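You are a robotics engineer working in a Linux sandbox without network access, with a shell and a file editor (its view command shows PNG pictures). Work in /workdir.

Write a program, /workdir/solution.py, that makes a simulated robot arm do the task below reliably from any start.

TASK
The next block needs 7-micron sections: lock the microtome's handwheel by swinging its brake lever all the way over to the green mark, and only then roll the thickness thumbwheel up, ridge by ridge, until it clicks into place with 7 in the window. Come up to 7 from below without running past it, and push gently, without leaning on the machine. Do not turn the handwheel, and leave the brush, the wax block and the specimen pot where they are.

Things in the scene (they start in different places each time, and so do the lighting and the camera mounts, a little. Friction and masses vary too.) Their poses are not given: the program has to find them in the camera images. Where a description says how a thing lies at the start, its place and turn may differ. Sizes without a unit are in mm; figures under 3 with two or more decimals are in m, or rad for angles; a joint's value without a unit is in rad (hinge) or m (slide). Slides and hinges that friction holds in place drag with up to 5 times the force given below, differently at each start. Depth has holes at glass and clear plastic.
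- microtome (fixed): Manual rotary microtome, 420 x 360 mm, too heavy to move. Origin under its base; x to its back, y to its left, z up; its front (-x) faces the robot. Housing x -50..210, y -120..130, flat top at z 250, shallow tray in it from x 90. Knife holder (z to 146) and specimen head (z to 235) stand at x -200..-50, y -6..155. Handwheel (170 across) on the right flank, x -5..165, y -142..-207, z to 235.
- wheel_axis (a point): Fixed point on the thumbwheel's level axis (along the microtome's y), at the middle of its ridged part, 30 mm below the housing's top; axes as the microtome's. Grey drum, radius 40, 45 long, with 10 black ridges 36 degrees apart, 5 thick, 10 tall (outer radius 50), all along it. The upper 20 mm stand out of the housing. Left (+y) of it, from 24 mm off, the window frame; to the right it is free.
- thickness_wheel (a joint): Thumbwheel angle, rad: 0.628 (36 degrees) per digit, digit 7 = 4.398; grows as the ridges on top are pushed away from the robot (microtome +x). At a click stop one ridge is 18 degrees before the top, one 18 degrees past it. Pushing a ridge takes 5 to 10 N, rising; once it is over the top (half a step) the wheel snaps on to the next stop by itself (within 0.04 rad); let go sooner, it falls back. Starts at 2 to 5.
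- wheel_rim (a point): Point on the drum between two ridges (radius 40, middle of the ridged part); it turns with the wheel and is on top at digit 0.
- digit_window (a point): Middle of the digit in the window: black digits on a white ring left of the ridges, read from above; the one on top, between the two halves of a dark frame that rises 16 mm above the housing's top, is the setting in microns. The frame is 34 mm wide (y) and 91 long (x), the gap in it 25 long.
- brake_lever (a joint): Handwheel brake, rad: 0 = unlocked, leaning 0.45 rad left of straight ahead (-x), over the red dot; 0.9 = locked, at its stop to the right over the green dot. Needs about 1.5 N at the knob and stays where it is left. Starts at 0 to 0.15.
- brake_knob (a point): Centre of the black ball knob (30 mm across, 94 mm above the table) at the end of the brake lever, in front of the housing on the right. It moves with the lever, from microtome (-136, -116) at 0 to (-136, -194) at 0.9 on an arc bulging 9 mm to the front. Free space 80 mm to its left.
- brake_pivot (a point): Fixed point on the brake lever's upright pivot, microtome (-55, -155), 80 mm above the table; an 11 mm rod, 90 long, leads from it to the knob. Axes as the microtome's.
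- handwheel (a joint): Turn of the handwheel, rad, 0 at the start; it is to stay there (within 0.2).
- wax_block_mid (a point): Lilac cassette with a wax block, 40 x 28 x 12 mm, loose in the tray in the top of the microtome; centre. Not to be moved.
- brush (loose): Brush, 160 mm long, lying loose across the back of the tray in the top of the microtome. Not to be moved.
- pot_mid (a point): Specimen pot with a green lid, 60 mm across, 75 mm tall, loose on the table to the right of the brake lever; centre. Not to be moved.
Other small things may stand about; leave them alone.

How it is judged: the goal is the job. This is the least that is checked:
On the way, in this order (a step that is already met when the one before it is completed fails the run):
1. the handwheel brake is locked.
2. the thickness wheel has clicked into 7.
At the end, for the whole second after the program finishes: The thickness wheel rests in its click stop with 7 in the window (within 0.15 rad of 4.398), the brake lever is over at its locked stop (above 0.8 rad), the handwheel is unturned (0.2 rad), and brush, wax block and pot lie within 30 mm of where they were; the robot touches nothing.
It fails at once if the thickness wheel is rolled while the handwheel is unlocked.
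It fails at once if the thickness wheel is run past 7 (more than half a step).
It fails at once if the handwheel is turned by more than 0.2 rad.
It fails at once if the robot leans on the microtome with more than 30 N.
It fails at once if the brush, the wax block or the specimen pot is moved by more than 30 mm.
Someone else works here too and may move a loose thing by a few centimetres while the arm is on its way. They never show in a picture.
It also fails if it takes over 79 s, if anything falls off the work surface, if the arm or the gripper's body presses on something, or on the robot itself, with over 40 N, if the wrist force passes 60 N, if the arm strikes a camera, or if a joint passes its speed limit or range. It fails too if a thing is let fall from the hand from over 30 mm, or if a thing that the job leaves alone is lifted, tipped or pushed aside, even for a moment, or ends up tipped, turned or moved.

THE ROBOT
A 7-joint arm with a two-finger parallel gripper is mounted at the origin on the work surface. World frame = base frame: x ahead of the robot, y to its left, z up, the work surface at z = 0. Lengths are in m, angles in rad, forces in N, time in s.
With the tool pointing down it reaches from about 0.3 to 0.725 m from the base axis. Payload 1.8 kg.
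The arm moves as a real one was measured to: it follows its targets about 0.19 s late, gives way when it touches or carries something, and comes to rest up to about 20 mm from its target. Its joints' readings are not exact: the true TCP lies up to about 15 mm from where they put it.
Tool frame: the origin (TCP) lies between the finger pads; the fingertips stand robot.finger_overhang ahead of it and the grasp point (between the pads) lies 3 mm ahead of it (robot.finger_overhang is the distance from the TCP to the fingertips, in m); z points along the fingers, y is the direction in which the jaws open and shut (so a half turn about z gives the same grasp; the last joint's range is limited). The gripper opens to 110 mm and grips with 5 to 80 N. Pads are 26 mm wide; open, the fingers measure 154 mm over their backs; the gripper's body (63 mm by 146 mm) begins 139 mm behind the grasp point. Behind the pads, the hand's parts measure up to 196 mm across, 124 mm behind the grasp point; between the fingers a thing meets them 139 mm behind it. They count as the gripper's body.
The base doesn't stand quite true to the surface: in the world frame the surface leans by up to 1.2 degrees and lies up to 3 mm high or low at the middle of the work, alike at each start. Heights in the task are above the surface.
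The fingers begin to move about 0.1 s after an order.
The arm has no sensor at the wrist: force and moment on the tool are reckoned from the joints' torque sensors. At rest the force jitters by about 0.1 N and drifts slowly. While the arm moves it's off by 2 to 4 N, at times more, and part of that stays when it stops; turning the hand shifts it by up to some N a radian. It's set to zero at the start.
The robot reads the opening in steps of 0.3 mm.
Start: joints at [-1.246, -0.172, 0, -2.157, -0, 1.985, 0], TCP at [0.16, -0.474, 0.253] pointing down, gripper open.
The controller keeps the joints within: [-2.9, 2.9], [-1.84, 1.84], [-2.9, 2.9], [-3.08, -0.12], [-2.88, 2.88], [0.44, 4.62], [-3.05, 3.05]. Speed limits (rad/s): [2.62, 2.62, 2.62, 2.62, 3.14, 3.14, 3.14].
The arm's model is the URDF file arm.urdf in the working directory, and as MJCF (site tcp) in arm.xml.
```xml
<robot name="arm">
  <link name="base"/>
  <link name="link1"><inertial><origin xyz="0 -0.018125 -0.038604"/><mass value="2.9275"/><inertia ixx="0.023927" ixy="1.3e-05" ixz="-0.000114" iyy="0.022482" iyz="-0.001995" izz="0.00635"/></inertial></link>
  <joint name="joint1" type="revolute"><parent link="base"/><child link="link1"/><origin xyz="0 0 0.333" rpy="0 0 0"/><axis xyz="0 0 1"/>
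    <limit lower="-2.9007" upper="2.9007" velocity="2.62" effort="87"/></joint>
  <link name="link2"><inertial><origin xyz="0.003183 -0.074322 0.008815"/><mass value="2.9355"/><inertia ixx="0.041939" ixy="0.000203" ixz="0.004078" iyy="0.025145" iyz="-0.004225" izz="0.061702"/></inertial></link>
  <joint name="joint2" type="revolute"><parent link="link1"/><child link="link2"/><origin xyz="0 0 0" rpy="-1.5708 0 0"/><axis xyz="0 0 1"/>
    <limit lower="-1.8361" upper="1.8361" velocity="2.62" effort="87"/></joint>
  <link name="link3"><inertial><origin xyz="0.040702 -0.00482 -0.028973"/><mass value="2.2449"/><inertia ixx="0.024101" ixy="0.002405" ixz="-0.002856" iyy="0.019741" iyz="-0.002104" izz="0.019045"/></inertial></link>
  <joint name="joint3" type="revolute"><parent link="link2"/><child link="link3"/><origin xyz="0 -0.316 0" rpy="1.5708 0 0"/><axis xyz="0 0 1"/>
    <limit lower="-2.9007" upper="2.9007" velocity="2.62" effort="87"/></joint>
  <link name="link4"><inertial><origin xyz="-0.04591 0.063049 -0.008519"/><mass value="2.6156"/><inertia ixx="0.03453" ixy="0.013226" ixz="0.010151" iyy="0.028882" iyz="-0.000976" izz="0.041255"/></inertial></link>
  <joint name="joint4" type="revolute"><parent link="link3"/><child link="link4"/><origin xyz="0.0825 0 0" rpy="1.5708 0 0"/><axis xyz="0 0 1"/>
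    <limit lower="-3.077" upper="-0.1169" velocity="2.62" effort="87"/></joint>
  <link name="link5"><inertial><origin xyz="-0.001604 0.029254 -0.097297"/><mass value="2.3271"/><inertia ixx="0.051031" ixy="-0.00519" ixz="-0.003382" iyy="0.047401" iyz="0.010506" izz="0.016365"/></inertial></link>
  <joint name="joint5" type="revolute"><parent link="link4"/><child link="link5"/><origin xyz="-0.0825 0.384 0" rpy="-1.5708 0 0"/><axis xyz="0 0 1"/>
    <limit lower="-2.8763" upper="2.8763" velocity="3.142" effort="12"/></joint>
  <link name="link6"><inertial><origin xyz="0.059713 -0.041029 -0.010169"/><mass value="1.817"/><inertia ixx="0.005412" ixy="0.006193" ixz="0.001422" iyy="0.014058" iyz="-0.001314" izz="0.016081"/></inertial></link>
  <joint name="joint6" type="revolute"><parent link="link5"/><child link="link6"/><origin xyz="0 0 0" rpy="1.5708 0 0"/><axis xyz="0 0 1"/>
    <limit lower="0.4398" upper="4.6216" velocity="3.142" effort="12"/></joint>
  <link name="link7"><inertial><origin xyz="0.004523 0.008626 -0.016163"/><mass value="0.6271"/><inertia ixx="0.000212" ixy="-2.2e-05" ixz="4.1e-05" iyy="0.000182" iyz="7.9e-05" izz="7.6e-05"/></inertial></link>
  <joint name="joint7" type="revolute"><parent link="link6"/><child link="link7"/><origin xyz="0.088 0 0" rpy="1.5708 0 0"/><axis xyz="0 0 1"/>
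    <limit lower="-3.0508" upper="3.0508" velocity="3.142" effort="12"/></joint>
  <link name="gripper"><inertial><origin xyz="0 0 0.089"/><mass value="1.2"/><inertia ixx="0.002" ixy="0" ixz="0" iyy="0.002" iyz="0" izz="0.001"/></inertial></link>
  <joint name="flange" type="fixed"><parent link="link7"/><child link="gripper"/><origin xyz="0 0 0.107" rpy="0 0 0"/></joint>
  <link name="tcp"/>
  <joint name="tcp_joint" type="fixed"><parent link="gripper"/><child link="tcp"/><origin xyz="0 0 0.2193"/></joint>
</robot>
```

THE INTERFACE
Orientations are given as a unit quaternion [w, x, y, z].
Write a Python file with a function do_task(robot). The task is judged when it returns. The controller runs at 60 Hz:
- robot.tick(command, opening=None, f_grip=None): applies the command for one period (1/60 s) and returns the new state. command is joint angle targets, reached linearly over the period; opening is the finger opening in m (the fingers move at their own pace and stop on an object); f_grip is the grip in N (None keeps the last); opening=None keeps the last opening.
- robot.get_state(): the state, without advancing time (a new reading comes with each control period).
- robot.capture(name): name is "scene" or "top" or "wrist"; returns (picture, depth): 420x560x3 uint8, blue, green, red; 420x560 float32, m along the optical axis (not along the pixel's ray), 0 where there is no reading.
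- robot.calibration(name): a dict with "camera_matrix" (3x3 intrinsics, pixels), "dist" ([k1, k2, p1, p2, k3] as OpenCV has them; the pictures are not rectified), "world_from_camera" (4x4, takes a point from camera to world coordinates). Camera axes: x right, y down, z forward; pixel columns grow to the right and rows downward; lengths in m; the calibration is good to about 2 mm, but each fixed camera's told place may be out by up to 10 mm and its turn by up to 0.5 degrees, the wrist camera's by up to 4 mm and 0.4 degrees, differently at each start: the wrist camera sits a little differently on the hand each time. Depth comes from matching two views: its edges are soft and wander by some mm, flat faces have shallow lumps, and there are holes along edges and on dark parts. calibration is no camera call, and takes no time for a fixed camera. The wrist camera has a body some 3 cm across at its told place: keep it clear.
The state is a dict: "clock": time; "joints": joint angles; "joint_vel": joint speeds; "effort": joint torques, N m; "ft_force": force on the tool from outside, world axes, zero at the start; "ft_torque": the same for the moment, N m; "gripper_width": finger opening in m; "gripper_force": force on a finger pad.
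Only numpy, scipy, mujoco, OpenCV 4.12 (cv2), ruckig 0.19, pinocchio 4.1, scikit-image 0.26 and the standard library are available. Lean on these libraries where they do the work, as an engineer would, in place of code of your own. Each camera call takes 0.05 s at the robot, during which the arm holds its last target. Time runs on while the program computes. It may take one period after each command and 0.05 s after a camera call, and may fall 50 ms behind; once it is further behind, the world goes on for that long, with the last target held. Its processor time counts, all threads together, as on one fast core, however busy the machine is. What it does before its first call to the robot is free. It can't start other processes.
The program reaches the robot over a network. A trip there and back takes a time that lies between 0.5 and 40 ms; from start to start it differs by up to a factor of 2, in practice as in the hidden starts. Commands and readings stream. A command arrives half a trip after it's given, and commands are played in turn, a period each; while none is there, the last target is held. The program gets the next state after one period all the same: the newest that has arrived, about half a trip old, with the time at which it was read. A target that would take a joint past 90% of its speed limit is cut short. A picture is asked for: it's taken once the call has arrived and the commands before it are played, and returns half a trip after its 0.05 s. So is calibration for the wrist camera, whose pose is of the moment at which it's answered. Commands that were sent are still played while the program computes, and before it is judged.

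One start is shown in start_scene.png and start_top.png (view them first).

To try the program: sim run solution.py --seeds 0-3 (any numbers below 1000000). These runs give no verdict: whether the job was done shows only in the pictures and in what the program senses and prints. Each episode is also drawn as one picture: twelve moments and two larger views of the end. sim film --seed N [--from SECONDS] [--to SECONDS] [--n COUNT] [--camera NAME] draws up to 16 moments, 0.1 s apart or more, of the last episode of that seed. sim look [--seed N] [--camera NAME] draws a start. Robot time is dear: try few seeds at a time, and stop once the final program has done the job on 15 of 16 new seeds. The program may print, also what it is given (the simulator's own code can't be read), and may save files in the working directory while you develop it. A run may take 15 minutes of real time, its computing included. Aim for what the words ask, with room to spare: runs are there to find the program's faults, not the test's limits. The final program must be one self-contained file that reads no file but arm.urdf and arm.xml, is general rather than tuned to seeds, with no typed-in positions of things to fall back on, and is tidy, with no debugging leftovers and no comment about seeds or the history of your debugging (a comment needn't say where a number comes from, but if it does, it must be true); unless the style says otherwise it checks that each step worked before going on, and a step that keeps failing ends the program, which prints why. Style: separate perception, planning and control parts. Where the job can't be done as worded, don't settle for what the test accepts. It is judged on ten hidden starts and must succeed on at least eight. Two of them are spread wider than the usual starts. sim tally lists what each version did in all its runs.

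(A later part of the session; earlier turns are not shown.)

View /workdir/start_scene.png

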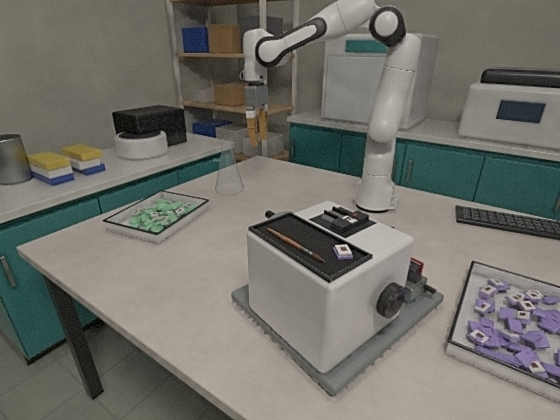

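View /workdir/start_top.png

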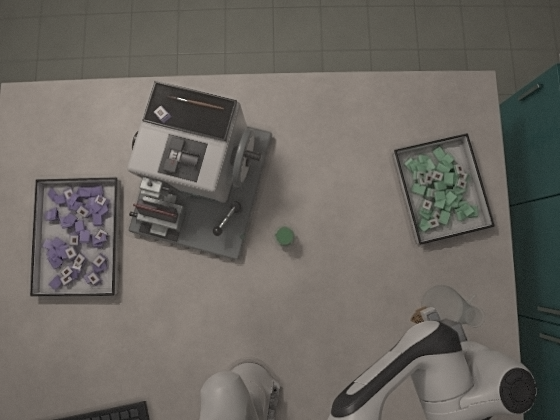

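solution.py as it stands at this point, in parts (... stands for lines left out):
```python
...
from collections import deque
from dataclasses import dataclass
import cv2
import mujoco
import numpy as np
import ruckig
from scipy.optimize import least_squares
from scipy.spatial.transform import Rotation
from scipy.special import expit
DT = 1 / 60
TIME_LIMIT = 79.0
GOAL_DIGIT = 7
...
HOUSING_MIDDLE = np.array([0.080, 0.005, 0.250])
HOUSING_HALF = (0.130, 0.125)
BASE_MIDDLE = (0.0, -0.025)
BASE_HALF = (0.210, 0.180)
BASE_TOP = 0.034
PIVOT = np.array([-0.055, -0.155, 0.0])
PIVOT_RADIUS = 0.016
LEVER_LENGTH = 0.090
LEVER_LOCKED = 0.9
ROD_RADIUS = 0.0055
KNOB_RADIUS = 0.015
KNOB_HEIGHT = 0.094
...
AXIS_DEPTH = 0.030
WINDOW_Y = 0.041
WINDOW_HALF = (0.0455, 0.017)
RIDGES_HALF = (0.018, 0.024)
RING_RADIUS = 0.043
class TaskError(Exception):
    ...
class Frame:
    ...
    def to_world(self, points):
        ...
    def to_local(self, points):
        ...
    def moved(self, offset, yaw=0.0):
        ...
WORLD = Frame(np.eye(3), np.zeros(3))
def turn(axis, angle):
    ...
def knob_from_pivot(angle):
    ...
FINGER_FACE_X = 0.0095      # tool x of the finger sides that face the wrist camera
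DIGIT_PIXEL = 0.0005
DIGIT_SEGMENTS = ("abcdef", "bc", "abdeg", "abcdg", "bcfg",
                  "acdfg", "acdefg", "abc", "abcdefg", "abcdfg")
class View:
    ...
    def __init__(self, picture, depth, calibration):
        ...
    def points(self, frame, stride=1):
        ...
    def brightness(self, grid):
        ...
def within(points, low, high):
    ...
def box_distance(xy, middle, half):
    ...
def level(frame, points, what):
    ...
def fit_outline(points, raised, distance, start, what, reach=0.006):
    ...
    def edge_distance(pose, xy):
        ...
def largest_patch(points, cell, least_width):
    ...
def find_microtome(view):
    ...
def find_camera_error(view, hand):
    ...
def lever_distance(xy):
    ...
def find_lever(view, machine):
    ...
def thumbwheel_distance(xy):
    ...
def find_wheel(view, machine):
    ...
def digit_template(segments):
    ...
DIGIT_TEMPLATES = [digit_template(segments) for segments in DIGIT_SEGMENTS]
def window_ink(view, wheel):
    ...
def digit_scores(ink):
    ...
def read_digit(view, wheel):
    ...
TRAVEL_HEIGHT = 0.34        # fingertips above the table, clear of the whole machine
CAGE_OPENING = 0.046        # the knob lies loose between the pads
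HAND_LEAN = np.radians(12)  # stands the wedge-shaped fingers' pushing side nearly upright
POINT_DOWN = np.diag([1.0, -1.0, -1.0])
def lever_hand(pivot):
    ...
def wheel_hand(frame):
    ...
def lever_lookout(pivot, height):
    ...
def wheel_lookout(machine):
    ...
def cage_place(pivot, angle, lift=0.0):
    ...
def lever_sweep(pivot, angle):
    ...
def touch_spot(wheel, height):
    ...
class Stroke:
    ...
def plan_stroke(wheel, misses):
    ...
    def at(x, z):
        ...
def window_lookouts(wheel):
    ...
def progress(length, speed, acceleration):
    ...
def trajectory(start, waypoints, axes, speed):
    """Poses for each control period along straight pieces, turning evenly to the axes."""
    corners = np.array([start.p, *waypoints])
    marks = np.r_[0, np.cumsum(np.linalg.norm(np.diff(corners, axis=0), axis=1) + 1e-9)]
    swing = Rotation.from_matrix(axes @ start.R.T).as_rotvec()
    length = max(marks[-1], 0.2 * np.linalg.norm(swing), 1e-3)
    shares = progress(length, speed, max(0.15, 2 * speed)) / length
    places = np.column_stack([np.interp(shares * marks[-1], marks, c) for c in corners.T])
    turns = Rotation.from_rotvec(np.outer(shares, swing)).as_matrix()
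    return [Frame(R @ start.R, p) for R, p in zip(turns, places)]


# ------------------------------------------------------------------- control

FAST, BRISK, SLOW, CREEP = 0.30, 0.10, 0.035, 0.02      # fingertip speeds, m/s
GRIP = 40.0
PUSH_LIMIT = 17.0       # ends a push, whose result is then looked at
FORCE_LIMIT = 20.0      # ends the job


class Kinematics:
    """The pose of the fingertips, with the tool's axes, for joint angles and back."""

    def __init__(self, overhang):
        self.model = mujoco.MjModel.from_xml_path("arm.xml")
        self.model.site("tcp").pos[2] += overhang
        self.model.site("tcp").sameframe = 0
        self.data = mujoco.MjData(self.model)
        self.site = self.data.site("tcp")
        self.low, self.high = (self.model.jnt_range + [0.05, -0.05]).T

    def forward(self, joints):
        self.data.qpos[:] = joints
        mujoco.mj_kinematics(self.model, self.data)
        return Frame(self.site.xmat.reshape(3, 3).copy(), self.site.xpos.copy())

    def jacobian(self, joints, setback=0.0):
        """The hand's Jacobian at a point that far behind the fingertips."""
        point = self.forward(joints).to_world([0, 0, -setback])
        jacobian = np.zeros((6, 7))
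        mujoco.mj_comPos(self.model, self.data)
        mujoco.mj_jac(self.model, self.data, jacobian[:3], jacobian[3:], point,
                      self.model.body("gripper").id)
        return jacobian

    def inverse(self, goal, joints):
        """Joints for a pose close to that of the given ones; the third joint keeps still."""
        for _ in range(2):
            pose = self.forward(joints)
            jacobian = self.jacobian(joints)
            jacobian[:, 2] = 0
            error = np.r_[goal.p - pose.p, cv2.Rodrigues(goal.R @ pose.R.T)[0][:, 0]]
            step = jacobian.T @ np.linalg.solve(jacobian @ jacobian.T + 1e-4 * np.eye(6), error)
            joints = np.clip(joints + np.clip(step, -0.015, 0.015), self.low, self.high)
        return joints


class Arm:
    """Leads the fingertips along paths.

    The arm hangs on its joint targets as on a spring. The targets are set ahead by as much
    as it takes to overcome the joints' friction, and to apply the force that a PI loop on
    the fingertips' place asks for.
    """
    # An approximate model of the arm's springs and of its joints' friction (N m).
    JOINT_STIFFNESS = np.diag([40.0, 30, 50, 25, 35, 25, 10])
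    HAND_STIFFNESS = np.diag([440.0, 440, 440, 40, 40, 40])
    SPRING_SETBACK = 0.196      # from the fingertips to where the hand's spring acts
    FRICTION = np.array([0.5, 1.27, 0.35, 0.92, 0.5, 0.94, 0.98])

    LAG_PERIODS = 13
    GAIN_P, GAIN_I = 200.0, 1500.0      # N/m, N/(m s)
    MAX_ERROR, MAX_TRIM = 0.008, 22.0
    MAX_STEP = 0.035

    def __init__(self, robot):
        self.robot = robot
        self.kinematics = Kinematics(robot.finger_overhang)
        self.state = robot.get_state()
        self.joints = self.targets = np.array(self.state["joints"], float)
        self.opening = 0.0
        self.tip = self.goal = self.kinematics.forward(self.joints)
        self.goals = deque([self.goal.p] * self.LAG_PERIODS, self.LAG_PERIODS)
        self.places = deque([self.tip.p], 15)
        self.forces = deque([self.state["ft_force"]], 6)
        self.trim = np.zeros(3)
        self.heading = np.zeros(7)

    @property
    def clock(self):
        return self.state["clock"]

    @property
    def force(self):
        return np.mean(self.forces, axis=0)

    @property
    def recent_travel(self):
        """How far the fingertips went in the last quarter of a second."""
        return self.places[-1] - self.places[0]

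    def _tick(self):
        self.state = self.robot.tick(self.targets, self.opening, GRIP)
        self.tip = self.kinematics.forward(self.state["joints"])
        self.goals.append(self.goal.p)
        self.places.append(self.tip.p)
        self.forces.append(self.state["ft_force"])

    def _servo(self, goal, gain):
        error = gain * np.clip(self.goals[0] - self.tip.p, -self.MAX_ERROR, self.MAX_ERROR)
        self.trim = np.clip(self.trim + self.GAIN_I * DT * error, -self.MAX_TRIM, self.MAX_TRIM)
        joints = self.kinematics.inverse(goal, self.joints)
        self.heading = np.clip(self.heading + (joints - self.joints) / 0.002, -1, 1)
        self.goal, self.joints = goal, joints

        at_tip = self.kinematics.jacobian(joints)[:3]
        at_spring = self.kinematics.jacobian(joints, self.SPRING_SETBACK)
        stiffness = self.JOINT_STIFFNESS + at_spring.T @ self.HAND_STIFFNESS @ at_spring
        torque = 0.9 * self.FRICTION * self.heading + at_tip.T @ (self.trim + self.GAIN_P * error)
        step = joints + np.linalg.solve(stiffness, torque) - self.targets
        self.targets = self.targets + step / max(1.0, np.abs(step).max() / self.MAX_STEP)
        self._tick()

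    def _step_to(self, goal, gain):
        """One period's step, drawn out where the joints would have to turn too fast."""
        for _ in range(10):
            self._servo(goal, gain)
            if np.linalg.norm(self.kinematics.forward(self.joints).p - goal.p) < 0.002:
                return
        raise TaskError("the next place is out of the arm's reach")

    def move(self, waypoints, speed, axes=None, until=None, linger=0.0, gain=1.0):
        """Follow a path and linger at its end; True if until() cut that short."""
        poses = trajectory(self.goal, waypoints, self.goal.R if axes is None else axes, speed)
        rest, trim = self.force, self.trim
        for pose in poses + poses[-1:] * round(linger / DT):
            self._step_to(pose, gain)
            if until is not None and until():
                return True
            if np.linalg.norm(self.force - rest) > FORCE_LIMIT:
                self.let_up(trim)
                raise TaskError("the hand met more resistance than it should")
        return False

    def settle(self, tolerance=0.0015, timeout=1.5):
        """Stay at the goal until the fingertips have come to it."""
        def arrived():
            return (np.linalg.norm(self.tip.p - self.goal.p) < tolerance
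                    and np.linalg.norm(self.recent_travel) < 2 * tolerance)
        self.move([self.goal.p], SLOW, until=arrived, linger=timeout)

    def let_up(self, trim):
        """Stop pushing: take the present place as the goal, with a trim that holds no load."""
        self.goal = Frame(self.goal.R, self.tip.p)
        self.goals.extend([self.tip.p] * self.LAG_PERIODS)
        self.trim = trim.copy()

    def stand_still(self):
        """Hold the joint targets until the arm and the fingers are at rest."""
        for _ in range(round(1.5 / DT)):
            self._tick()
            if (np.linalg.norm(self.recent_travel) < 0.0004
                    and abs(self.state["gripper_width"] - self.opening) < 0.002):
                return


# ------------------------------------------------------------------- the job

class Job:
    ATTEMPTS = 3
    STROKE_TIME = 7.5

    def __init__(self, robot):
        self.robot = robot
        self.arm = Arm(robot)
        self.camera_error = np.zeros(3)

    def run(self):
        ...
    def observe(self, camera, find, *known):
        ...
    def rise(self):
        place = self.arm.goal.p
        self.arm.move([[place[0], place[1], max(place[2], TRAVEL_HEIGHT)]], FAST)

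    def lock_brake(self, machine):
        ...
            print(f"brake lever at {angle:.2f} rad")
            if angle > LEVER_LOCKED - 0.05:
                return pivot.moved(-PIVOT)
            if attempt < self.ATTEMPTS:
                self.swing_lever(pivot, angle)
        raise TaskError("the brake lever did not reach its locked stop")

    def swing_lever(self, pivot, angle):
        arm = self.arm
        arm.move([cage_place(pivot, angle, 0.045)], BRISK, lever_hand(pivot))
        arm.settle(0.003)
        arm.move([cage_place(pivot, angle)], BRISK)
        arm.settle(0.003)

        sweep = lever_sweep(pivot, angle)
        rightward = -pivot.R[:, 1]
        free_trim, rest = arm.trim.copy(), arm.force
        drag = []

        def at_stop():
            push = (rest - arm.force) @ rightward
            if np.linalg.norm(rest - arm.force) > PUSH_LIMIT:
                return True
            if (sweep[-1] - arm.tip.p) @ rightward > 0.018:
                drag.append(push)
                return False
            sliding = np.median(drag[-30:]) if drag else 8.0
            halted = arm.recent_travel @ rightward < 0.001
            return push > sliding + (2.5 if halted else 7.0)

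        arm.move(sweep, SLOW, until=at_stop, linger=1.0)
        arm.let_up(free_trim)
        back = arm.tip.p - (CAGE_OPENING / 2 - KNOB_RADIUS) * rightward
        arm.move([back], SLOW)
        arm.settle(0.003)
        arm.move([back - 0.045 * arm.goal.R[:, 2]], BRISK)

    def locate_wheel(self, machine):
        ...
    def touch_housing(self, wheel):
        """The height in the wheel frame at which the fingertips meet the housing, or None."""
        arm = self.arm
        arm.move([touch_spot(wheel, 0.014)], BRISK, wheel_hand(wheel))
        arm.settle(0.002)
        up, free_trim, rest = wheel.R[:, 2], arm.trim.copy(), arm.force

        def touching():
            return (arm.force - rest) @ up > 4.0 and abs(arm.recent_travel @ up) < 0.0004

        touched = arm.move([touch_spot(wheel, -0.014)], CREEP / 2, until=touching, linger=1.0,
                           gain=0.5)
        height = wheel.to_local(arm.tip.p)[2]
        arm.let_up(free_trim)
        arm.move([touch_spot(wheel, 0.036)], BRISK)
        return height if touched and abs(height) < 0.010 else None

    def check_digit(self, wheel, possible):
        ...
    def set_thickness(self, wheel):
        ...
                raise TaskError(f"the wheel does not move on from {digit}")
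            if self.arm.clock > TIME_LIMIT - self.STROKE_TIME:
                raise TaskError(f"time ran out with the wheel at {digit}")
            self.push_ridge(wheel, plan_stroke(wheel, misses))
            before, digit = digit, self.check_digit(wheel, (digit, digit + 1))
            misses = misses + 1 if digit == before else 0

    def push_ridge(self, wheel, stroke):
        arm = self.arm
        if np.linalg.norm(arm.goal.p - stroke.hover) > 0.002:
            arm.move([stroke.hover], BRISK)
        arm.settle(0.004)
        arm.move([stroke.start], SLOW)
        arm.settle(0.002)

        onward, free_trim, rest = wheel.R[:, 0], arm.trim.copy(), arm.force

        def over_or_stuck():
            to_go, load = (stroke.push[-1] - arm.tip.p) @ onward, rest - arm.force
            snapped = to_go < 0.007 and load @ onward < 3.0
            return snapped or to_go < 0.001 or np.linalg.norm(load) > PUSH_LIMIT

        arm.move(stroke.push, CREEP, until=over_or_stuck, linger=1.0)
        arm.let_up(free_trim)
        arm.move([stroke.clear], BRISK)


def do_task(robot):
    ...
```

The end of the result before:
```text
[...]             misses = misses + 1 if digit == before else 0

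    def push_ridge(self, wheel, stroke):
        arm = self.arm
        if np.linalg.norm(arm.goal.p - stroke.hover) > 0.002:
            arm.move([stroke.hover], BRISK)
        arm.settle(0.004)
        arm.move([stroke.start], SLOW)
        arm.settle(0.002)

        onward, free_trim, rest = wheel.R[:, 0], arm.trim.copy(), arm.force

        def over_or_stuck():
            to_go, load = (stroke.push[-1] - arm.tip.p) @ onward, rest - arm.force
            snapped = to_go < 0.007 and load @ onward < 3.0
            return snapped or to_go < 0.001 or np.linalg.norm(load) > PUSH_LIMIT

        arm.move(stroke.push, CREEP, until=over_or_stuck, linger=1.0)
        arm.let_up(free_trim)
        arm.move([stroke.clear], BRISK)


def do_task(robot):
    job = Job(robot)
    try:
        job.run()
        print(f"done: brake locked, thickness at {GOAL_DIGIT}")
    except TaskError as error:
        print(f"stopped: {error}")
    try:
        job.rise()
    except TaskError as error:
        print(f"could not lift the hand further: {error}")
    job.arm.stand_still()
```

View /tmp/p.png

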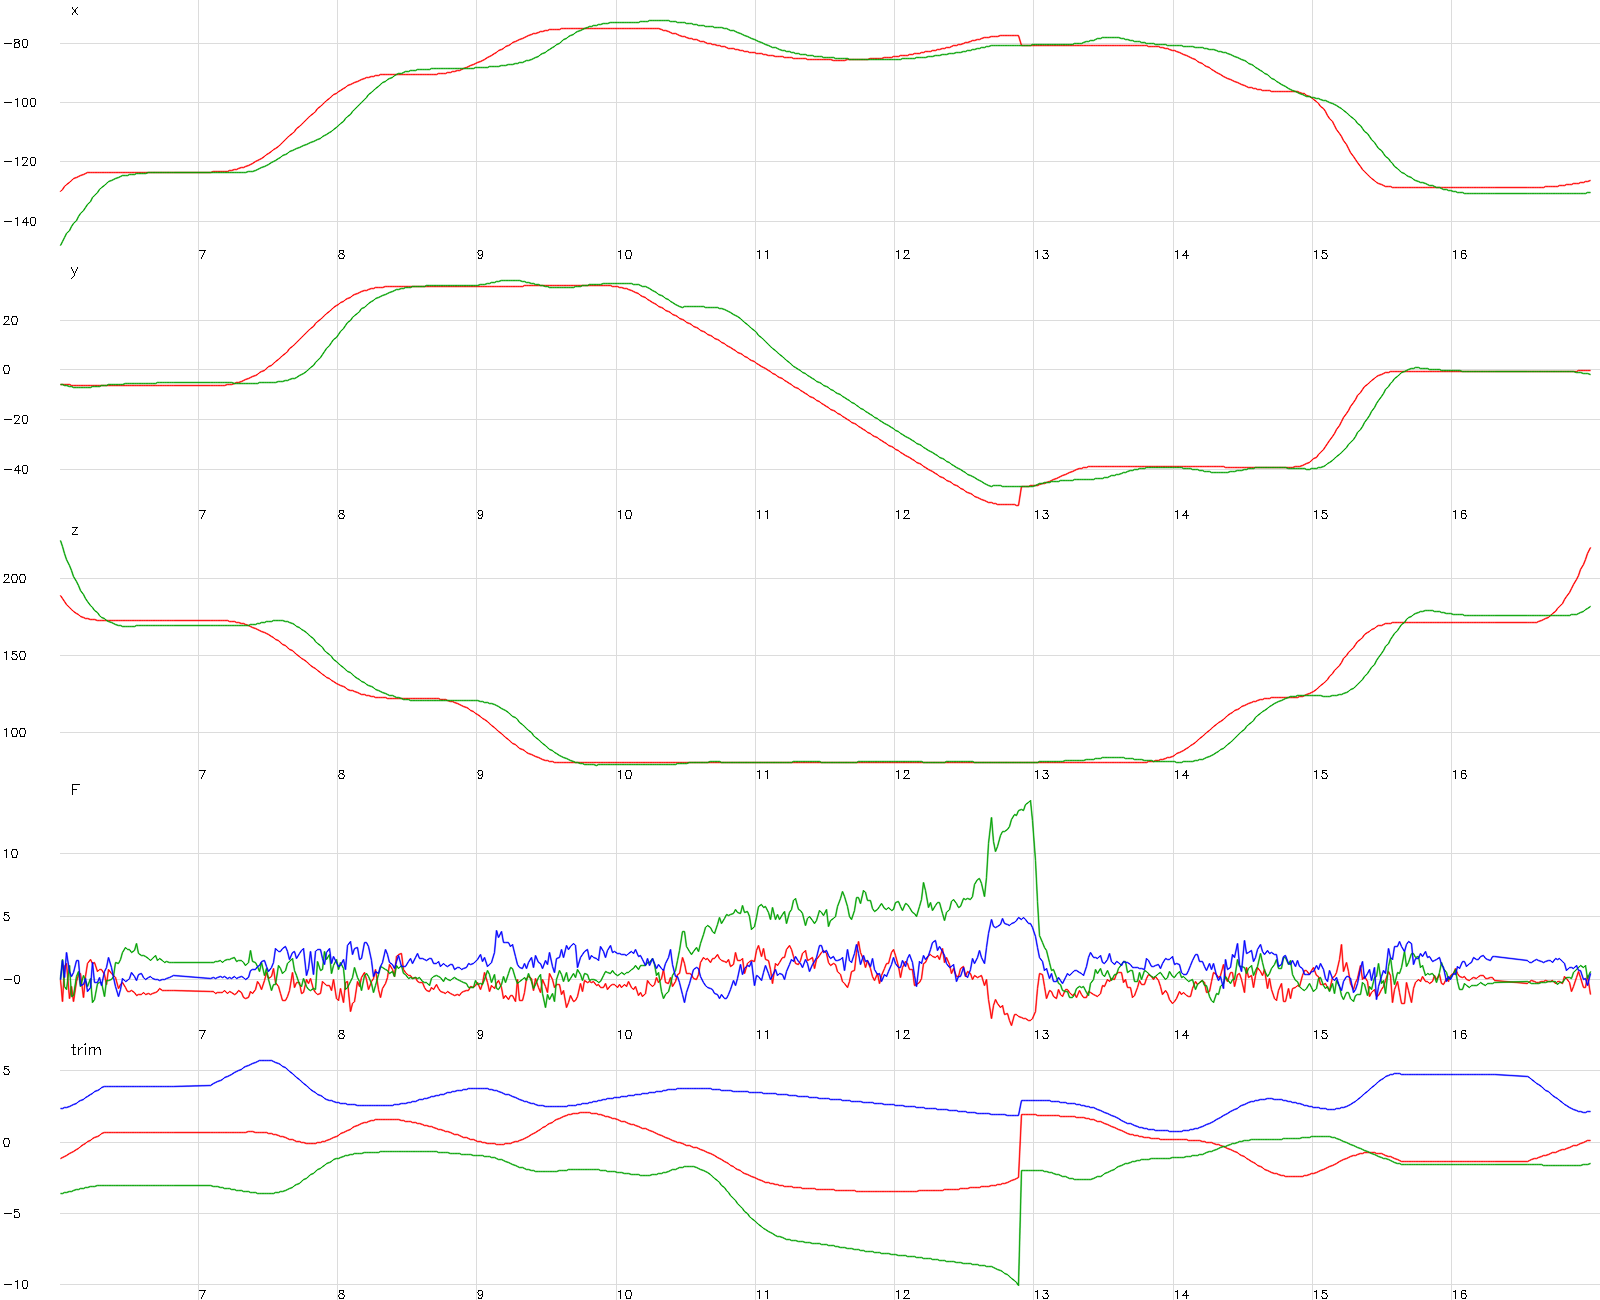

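```bash
cd /workdir; python3 - <<'E'
s=open('solution.py').read()
def rep(a,b):
    global s
    assert s.count(a)==1,a
    s=s.replace(a,b)
rep('''linger=0.0, gain=1.0):
        """Follow a path and linger at its end; True if until() cut that short."""''','''linger=0.0, gain=1.0,
             retreat=False):
        """Follow a path and linger at its end; True if until() cut that short.

        A large change of force ends the job, except on a retreat, which takes a load off.
        """''')
rep("            if np.linalg.norm(self.force - rest) > FORCE_LIMIT:","            if not retreat and np.linalg.norm(self.force - rest) > FORCE_LIMIT:")
rep("arm.move([back], SLOW)","arm.move([back], SLOW, retreat=True)")
rep("arm.move([touch_spot(wheel, 0.036)], BRISK)","arm.move([touch_spot(wheel, 0.036)], BRISK, retreat=True)")
rep("arm.move([stroke.clear], BRISK)","arm.move([stroke.clear], BRISK, retreat=True)")
rep("TRAVEL_HEIGHT)]], FAST)","TRAVEL_HEIGHT)]], FAST, retreat=True)")
rep("def settle(self, tolerance=0.0015, timeout=1.5)","def settle(self, tolerance, timeout=1.5)")
rep("    STROKE_TIME = 7.5\n","    STROKE_TIME = 7.5       # for one more push, a look at the window and lifting the hand\n")
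rep('''class Job:
''','''class Job:
    """The steps in their order, each checked before the next."""
''')
rep('''    def swing_lever(self, pivot, angle):
''','''    def swing_lever(self, pivot, angle):
        """Straddle the knob and take it over until the force rises above the lever's drag."""
''')
rep('''    def push_ridge(self, wheel, stroke):
''','''    def push_ridge(self, wheel, stroke):
        """Push the near ridge until the wheel snaps on, then lift off at once."""
''')
open('solution.py','w').write(s)
E
sim run solution.py --seeds 100-107 | grep -v drawn
```

```text
seed 100: ran (39.38 s, 0.92 s of it while the program computed)
  peaks (forces smoothed over 0.04 s; joint_speed as a share of its limit): {'wrist_N': 8.91, 'joint_speed': 0.43}
  printed:
    brake lever at 0.13 rad
    brake lever at 0.90 rad
    window shows 5
    window shows 6
    window shows 7
    done: brake locked, thickness at 7
seed 101: ran (50.18 s, 0.92 s of it while the program computed)
  peaks (forces smoothed over 0.04 s; joint_speed as a share of its limit): {'wrist_N': 10.59, 'joint_speed': 0.42}
  printed:
    brake lever at 0.05 rad
    brake lever at 0.90 rad
    window shows 3
    window shows 4
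    window shows 5
    window shows 6
    window shows 7
    done: brake locked, thickness at 7
seed 102: ran (50.14 s, 0.87 s of it while the program computed)
  peaks (forces smoothed over 0.04 s; joint_speed as a share of its limit): {'wrist_N': 11.72, 'joint_speed': 0.43}
  printed:
    brake lever at 0.05 rad
    brake lever at 0.89 rad
    window shows 3
    window shows 4
    window shows 5
    window shows 6
    window shows 7
    done: brake locked, thickness at 7
seed 103: ran (55.39 s, 0.85 s of it while the program computed)
  peaks (forces smoothed over 0.04 s; joint_speed as a share of its limit): {'wrist_N': 10.03, 'joint_speed': 0.44}
  printed:
    brake lever at 0.01 rad
    brake lever at 0.89 rad
    window shows 2
    window shows 3
    window shows 4
    window shows 5
    window shows 6
    window shows 7
    done: brake locked, thickness at 7
seed 104: ran (39.08 s, 0.87 s of it while the program computed)
  peaks (forces smoothed over 0.04 s; joint_speed as a share of its limit): {'wrist_N': 11.85, 'joint_speed': 0.42}
  printed:
    brake lever at 0.13 rad
    brake lever at 0.91 rad
    window shows 5
    window shows 6
    window shows 7
    done: brake locked, thickness at 7
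seed 105: ran (51.28 s, 0.86 s of it while the program computed)
  peaks (forces smoothed over 0.04 s; joint_speed as a share of its limit): {'wrist_N': 10.93, 'joint_speed': 0.43}
  printed:
    brake lever at 0.02 rad
    brake lever at 0.89 rad
    window shows 3
    window shows 4
    window shows 5
    window shows 6
    window shows 7
    done: brake locked, thickness at 7
seed 106: ran (56.71 s, 0.87 s of it while the program computed)
  peaks (forces smoothed over 0.04 s; joint_speed as a share of its limit): {'wrist_N': 8.86, 'joint_speed': 0.44}
  printed:
    brake lever at -0.00 rad
    brake lever at 0.90 rad
    window shows 2
    window shows 3
    window shows 4
    window shows 5
    window shows 6
    window shows 7
    done: brake locked, thickness at 7
seed 107: ran (47.02 s, 0.93 s of it while the program computed)
  peaks (forces smoothed over 0.04 s; joint_speed as a share of its limit): {'wrist_N': 11.35, 'joint_speed': 0.41}
  printed:
    brake lever at 0.06 rad
    brake lever at 0.90 rad
    window shows 4
    window shows 5
    window shows 6
    window shows 7
    done: brake locked, thickness at 7
8 run
```

```bash
cd /workdir; sim run solution.py --seeds 108-115 | grep -v drawn | tr -s ' \n' ' ' | sed 's/seed/\nseed/g; s/peaks (forces[^)]*)://g; s/window shows//g'; echo; python3 -c "
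import cv2,glob
I=[]
for s in range(100,116):
    a=cv2.imread(glob.glob(f'pics/film_*_{s}.png')[0]);I.append(cv2.hconcat([a[675:1025,130:540],cv2.resize(a[740:1020,720:1048],(410,350))]))
for k in(0,1):cv2.imwrite(f'/tmp/e{k}.png',cv2.vconcat([cv2.hconcat(I[i:i+2]) for i in range(8*k,8*k+8,2)]))"; sim tally
```

View /tmp/e0.png

View /tmp/e1.png

```text

seed 108: ran (49.83 s, 0.92 s of it while the program computed)  {'wrist_N': 10.52, 'joint_speed': 0.43} printed: brake lever at 0.10 rad brake lever at 0.90 rad  3  4  5  6  7 done: brake locked, thickness at 7 
seed 109: ran (39.92 s, 0.88 s of it while the program computed)  {'wrist_N': 14.28, 'joint_speed': 0.44} printed: brake lever at -0.00 rad brake lever at 0.90 rad  5  6  7 done: brake locked, thickness at 7 
seed 110: ran (50.78 s, 0.94 s of it while the program computed)  {'wrist_N': 11.03, 'joint_speed': 0.43} printed: brake lever at 0.08 rad brake lever at 0.91 rad  3  4  5  6  7 done: brake locked, thickness at 7 
seed 111: ran (39.57 s, 0.88 s of it while the program computed)  {'wrist_N': 10.69, 'joint_speed': 0.43} printed: brake lever at 0.13 rad brake lever at 0.90 rad  5  6  7 done: brake locked, thickness at 7 
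seed 112: ran (56.27 s, 0.91 s of it while the program computed)  {'wrist_N': 11.7, 'joint_speed': 0.42} printed: brake lever at 0.03 rad brake lever at 0.90 rad  2  3  4  5  6  7 done: brake locked, thickness at 7 
seed 113: ran (39.11 s, 0.84 s of it while the program computed)  {'wrist_N': 12.74, 'joint_speed': 0.42} printed: brake lever at 0.08 rad brake lever at 0.90 rad  5  6  7 done: brake locked, thickness at 7 
seed 114: ran (55.27 s, 0.84 s of it while the program computed)  {'wrist_N': 8.98, 'joint_speed': 0.43} printed: brake lever at 0.06 rad brake lever at 0.90 rad  2  3  4  5  6  7 done: brake locked, thickness at 7 
seed 115: ran (39.32 s, 0.88 s of it while the program computed)  {'wrist_N': 8.27, 'joint_speed': 0.42} printed: brake lever at -0.00 rad brake lever at 0.91 rad  5  6  7 done: brake locked, thickness at 7 8 run 
version 1, dev/probe0.py: 4 runs, on seeds 0-3; peak wrist force 0 N, highest fall 0 mm, largest shift of a thing to be left alone 0 mm
version 2, dev/probe1.py: 2 runs, on seeds 0-1; peak wrist force 2 N, highest fall 0 mm, largest shift of a thing to be left alone 0 mm
version 3, dev/logged.py: 1 runs, on seeds 0; peak wrist force 9 N, highest fall 0 mm, largest shift of a thing to be left alone 0 mm
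version 4, dev/logged.py: 4 runs, on seeds 1-4; peak wrist force 12 N, highest fall 0 mm, largest shift of a thing to be left alone 0 mm
version 5, dev/lean.py: 1 runs, on seeds 30; peak wrist force 15 N, highest fall 0 mm, largest shift of a thing to be left alone 0 mm
version 6, dev/lean.py: 1 runs, on seeds 30; peak wrist force 14 N, highest fall 0 mm, largest shift of a thing to be left alone 0 mm
version 7, solution.py as it stands: 16 runs, on seeds 100-115; peak wrist force 14 N, highest fall 0 mm, largest shift of a thing to be left alone 0 mm
```

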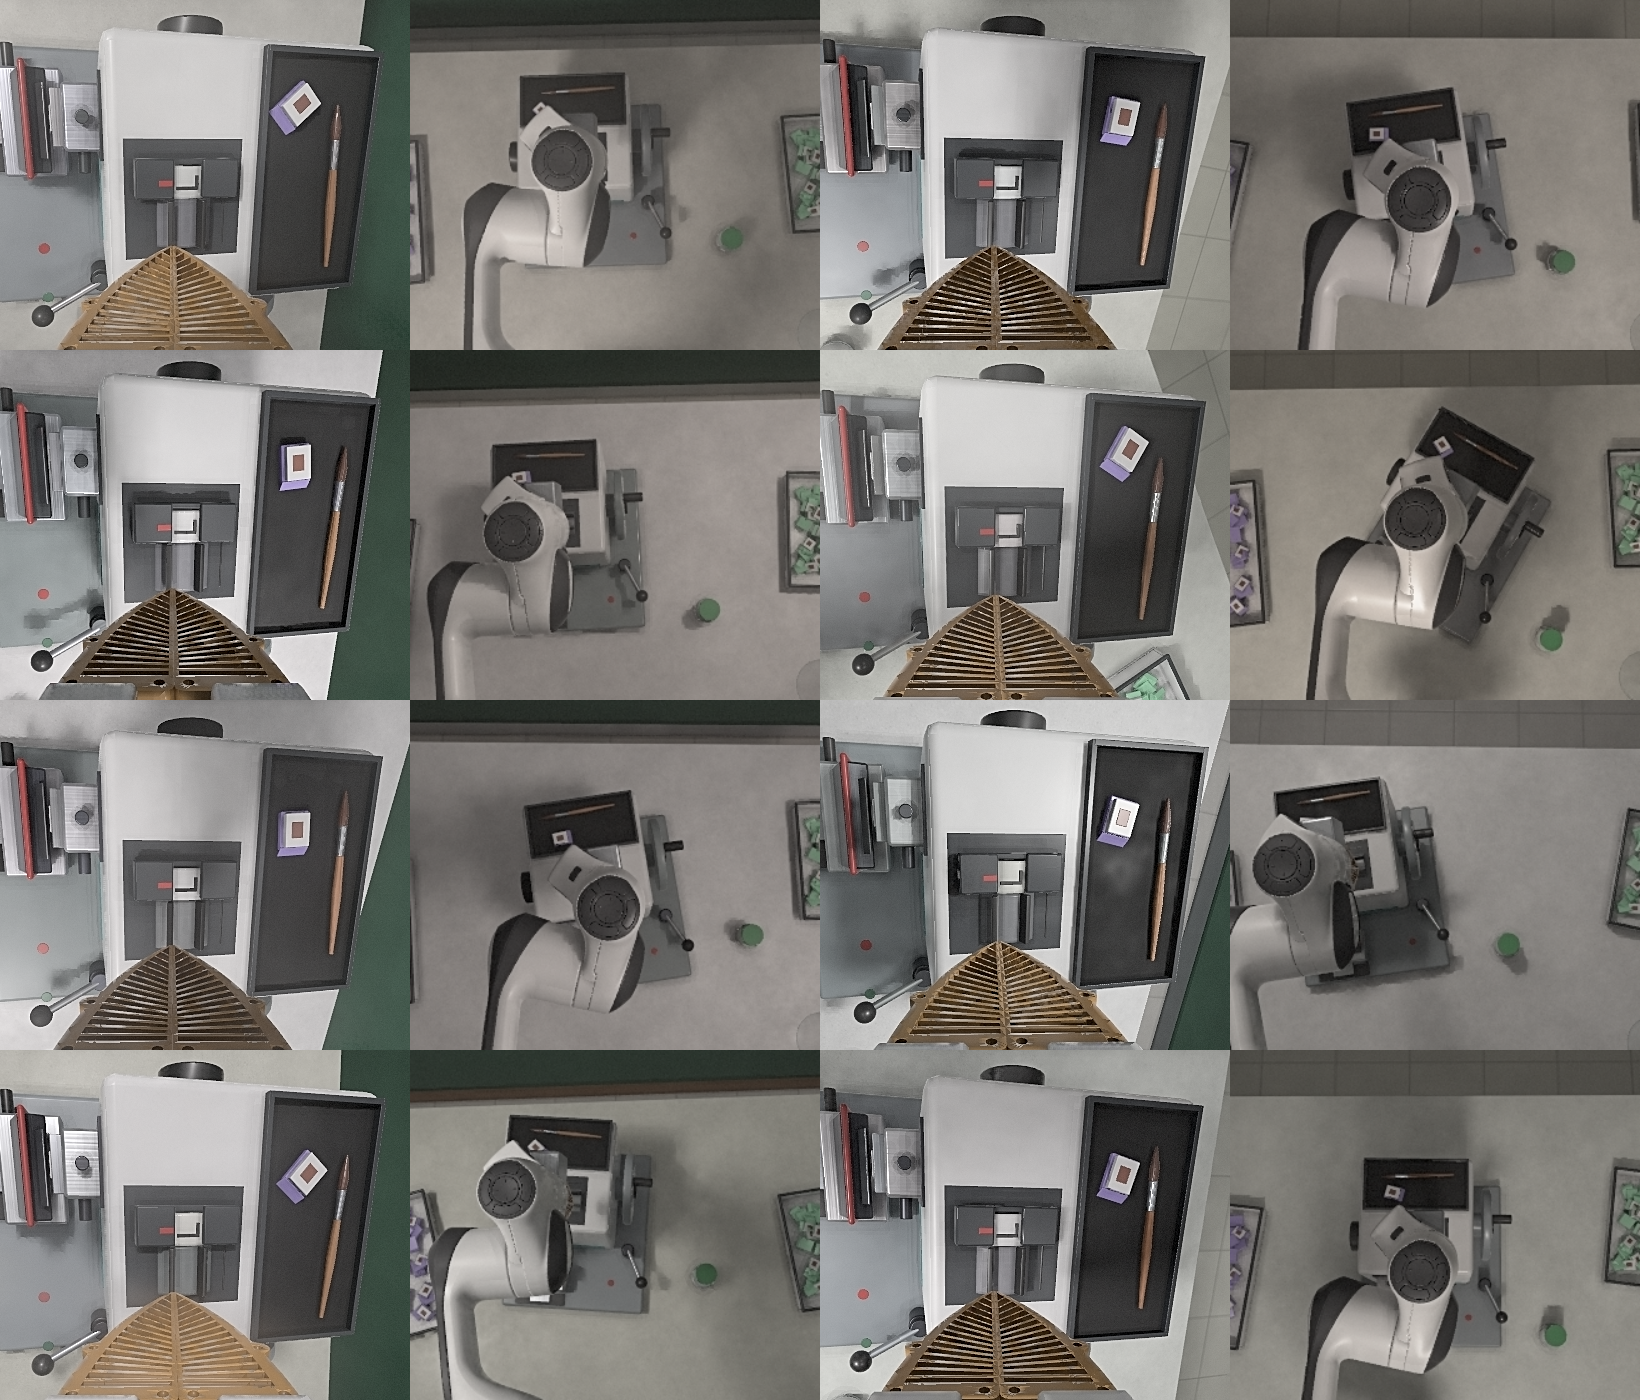

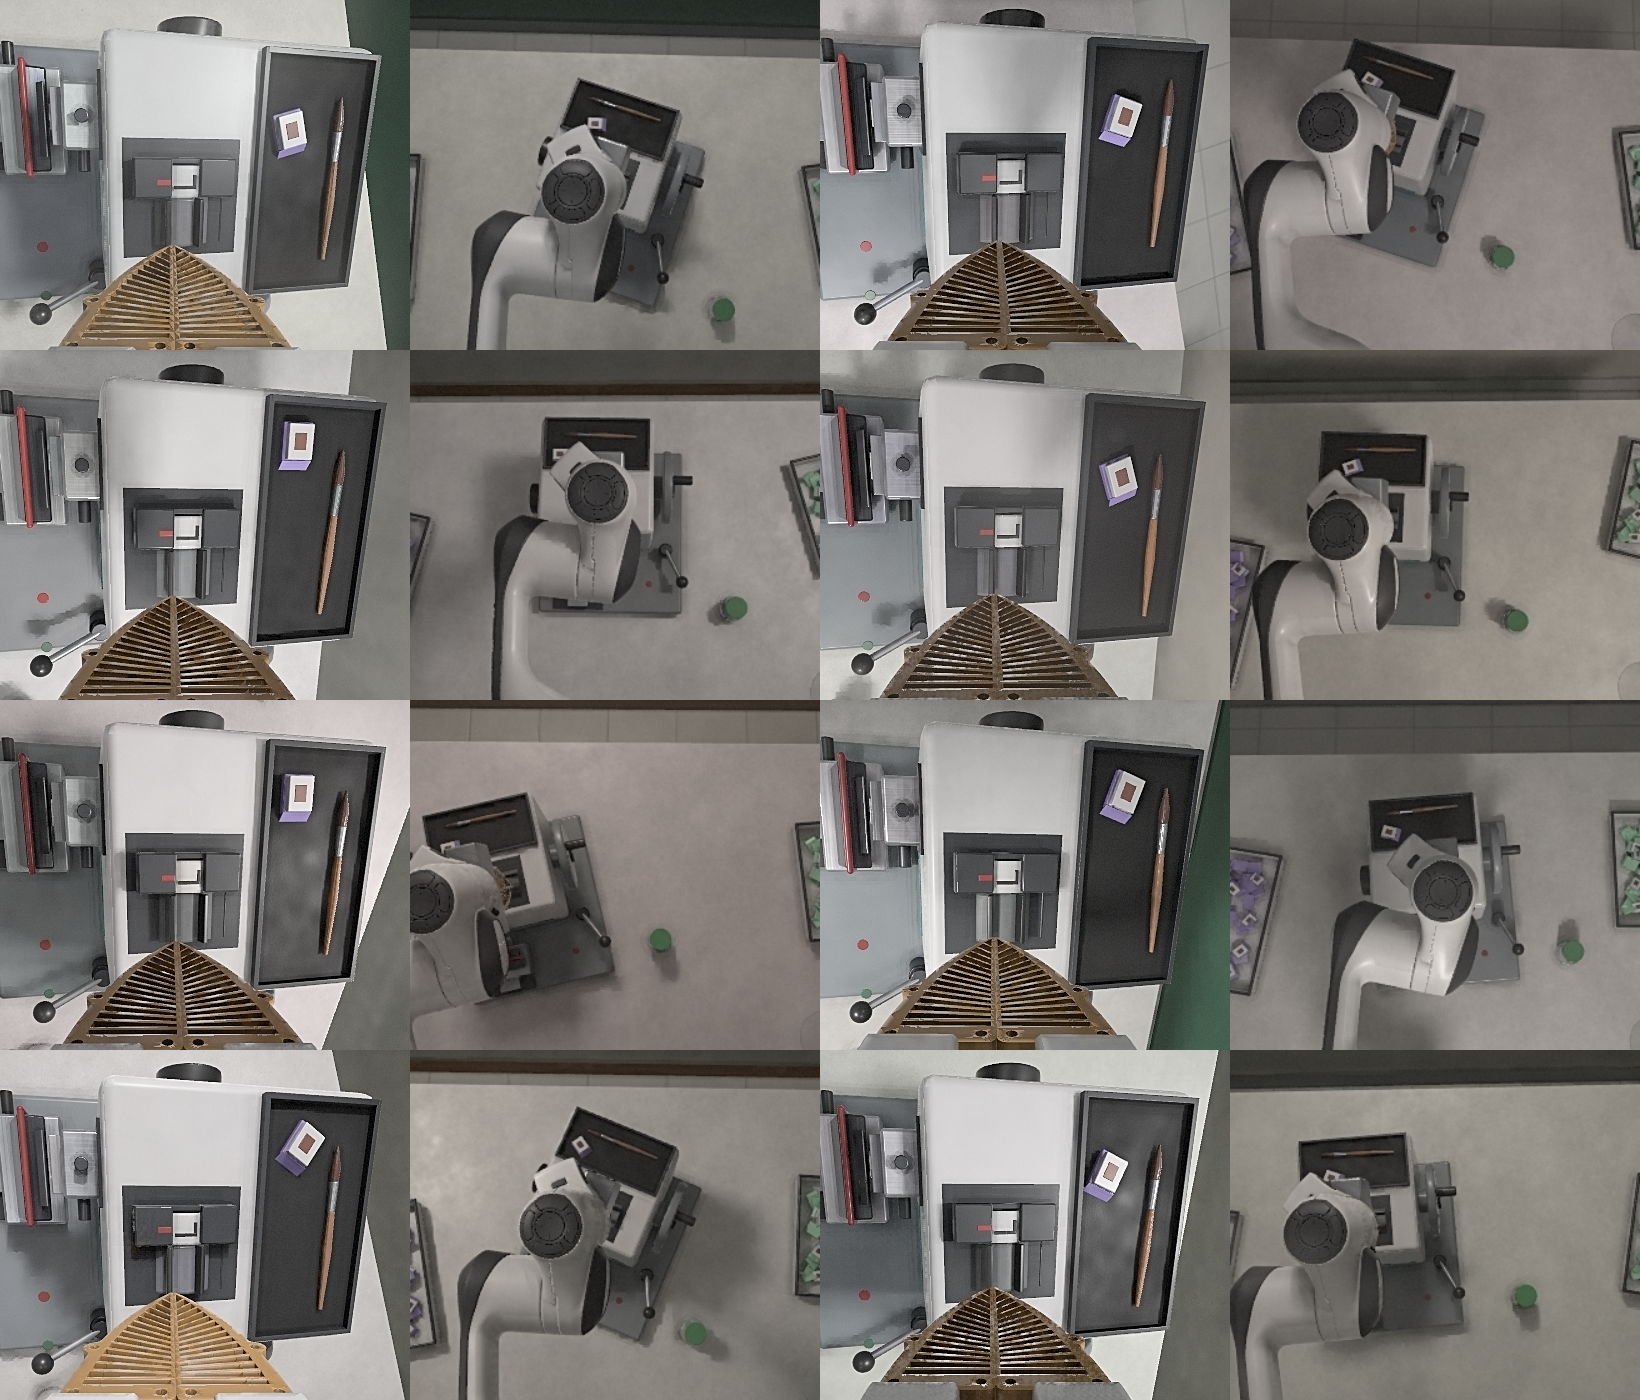

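```bash
cd /workdir; python3 - <<'E'
import re,ast
s=open('solution.py').read()
names={n.id for n in ast.walk(ast.parse(s)) if isinstance(n,ast.Name) and isinstance(n.ctx,ast.Store)}|set(re.findall(r'def (\w+)',s))
print('used once:',[n for n in names if len(re.findall(r'\b%s\b'%n,s))<2]); print(re.findall(r'(?i).*(?:seed|debug|pickle|open\().*',s), len(s.splitlines()))
E
rm -rf data __pycache__ dev/__pycache__; ls
```

```text
used once: ['do_task']
[] 750
arm.urdf
arm.xml
dev
pics
solution.py
start_scene.png
start_top.png
```

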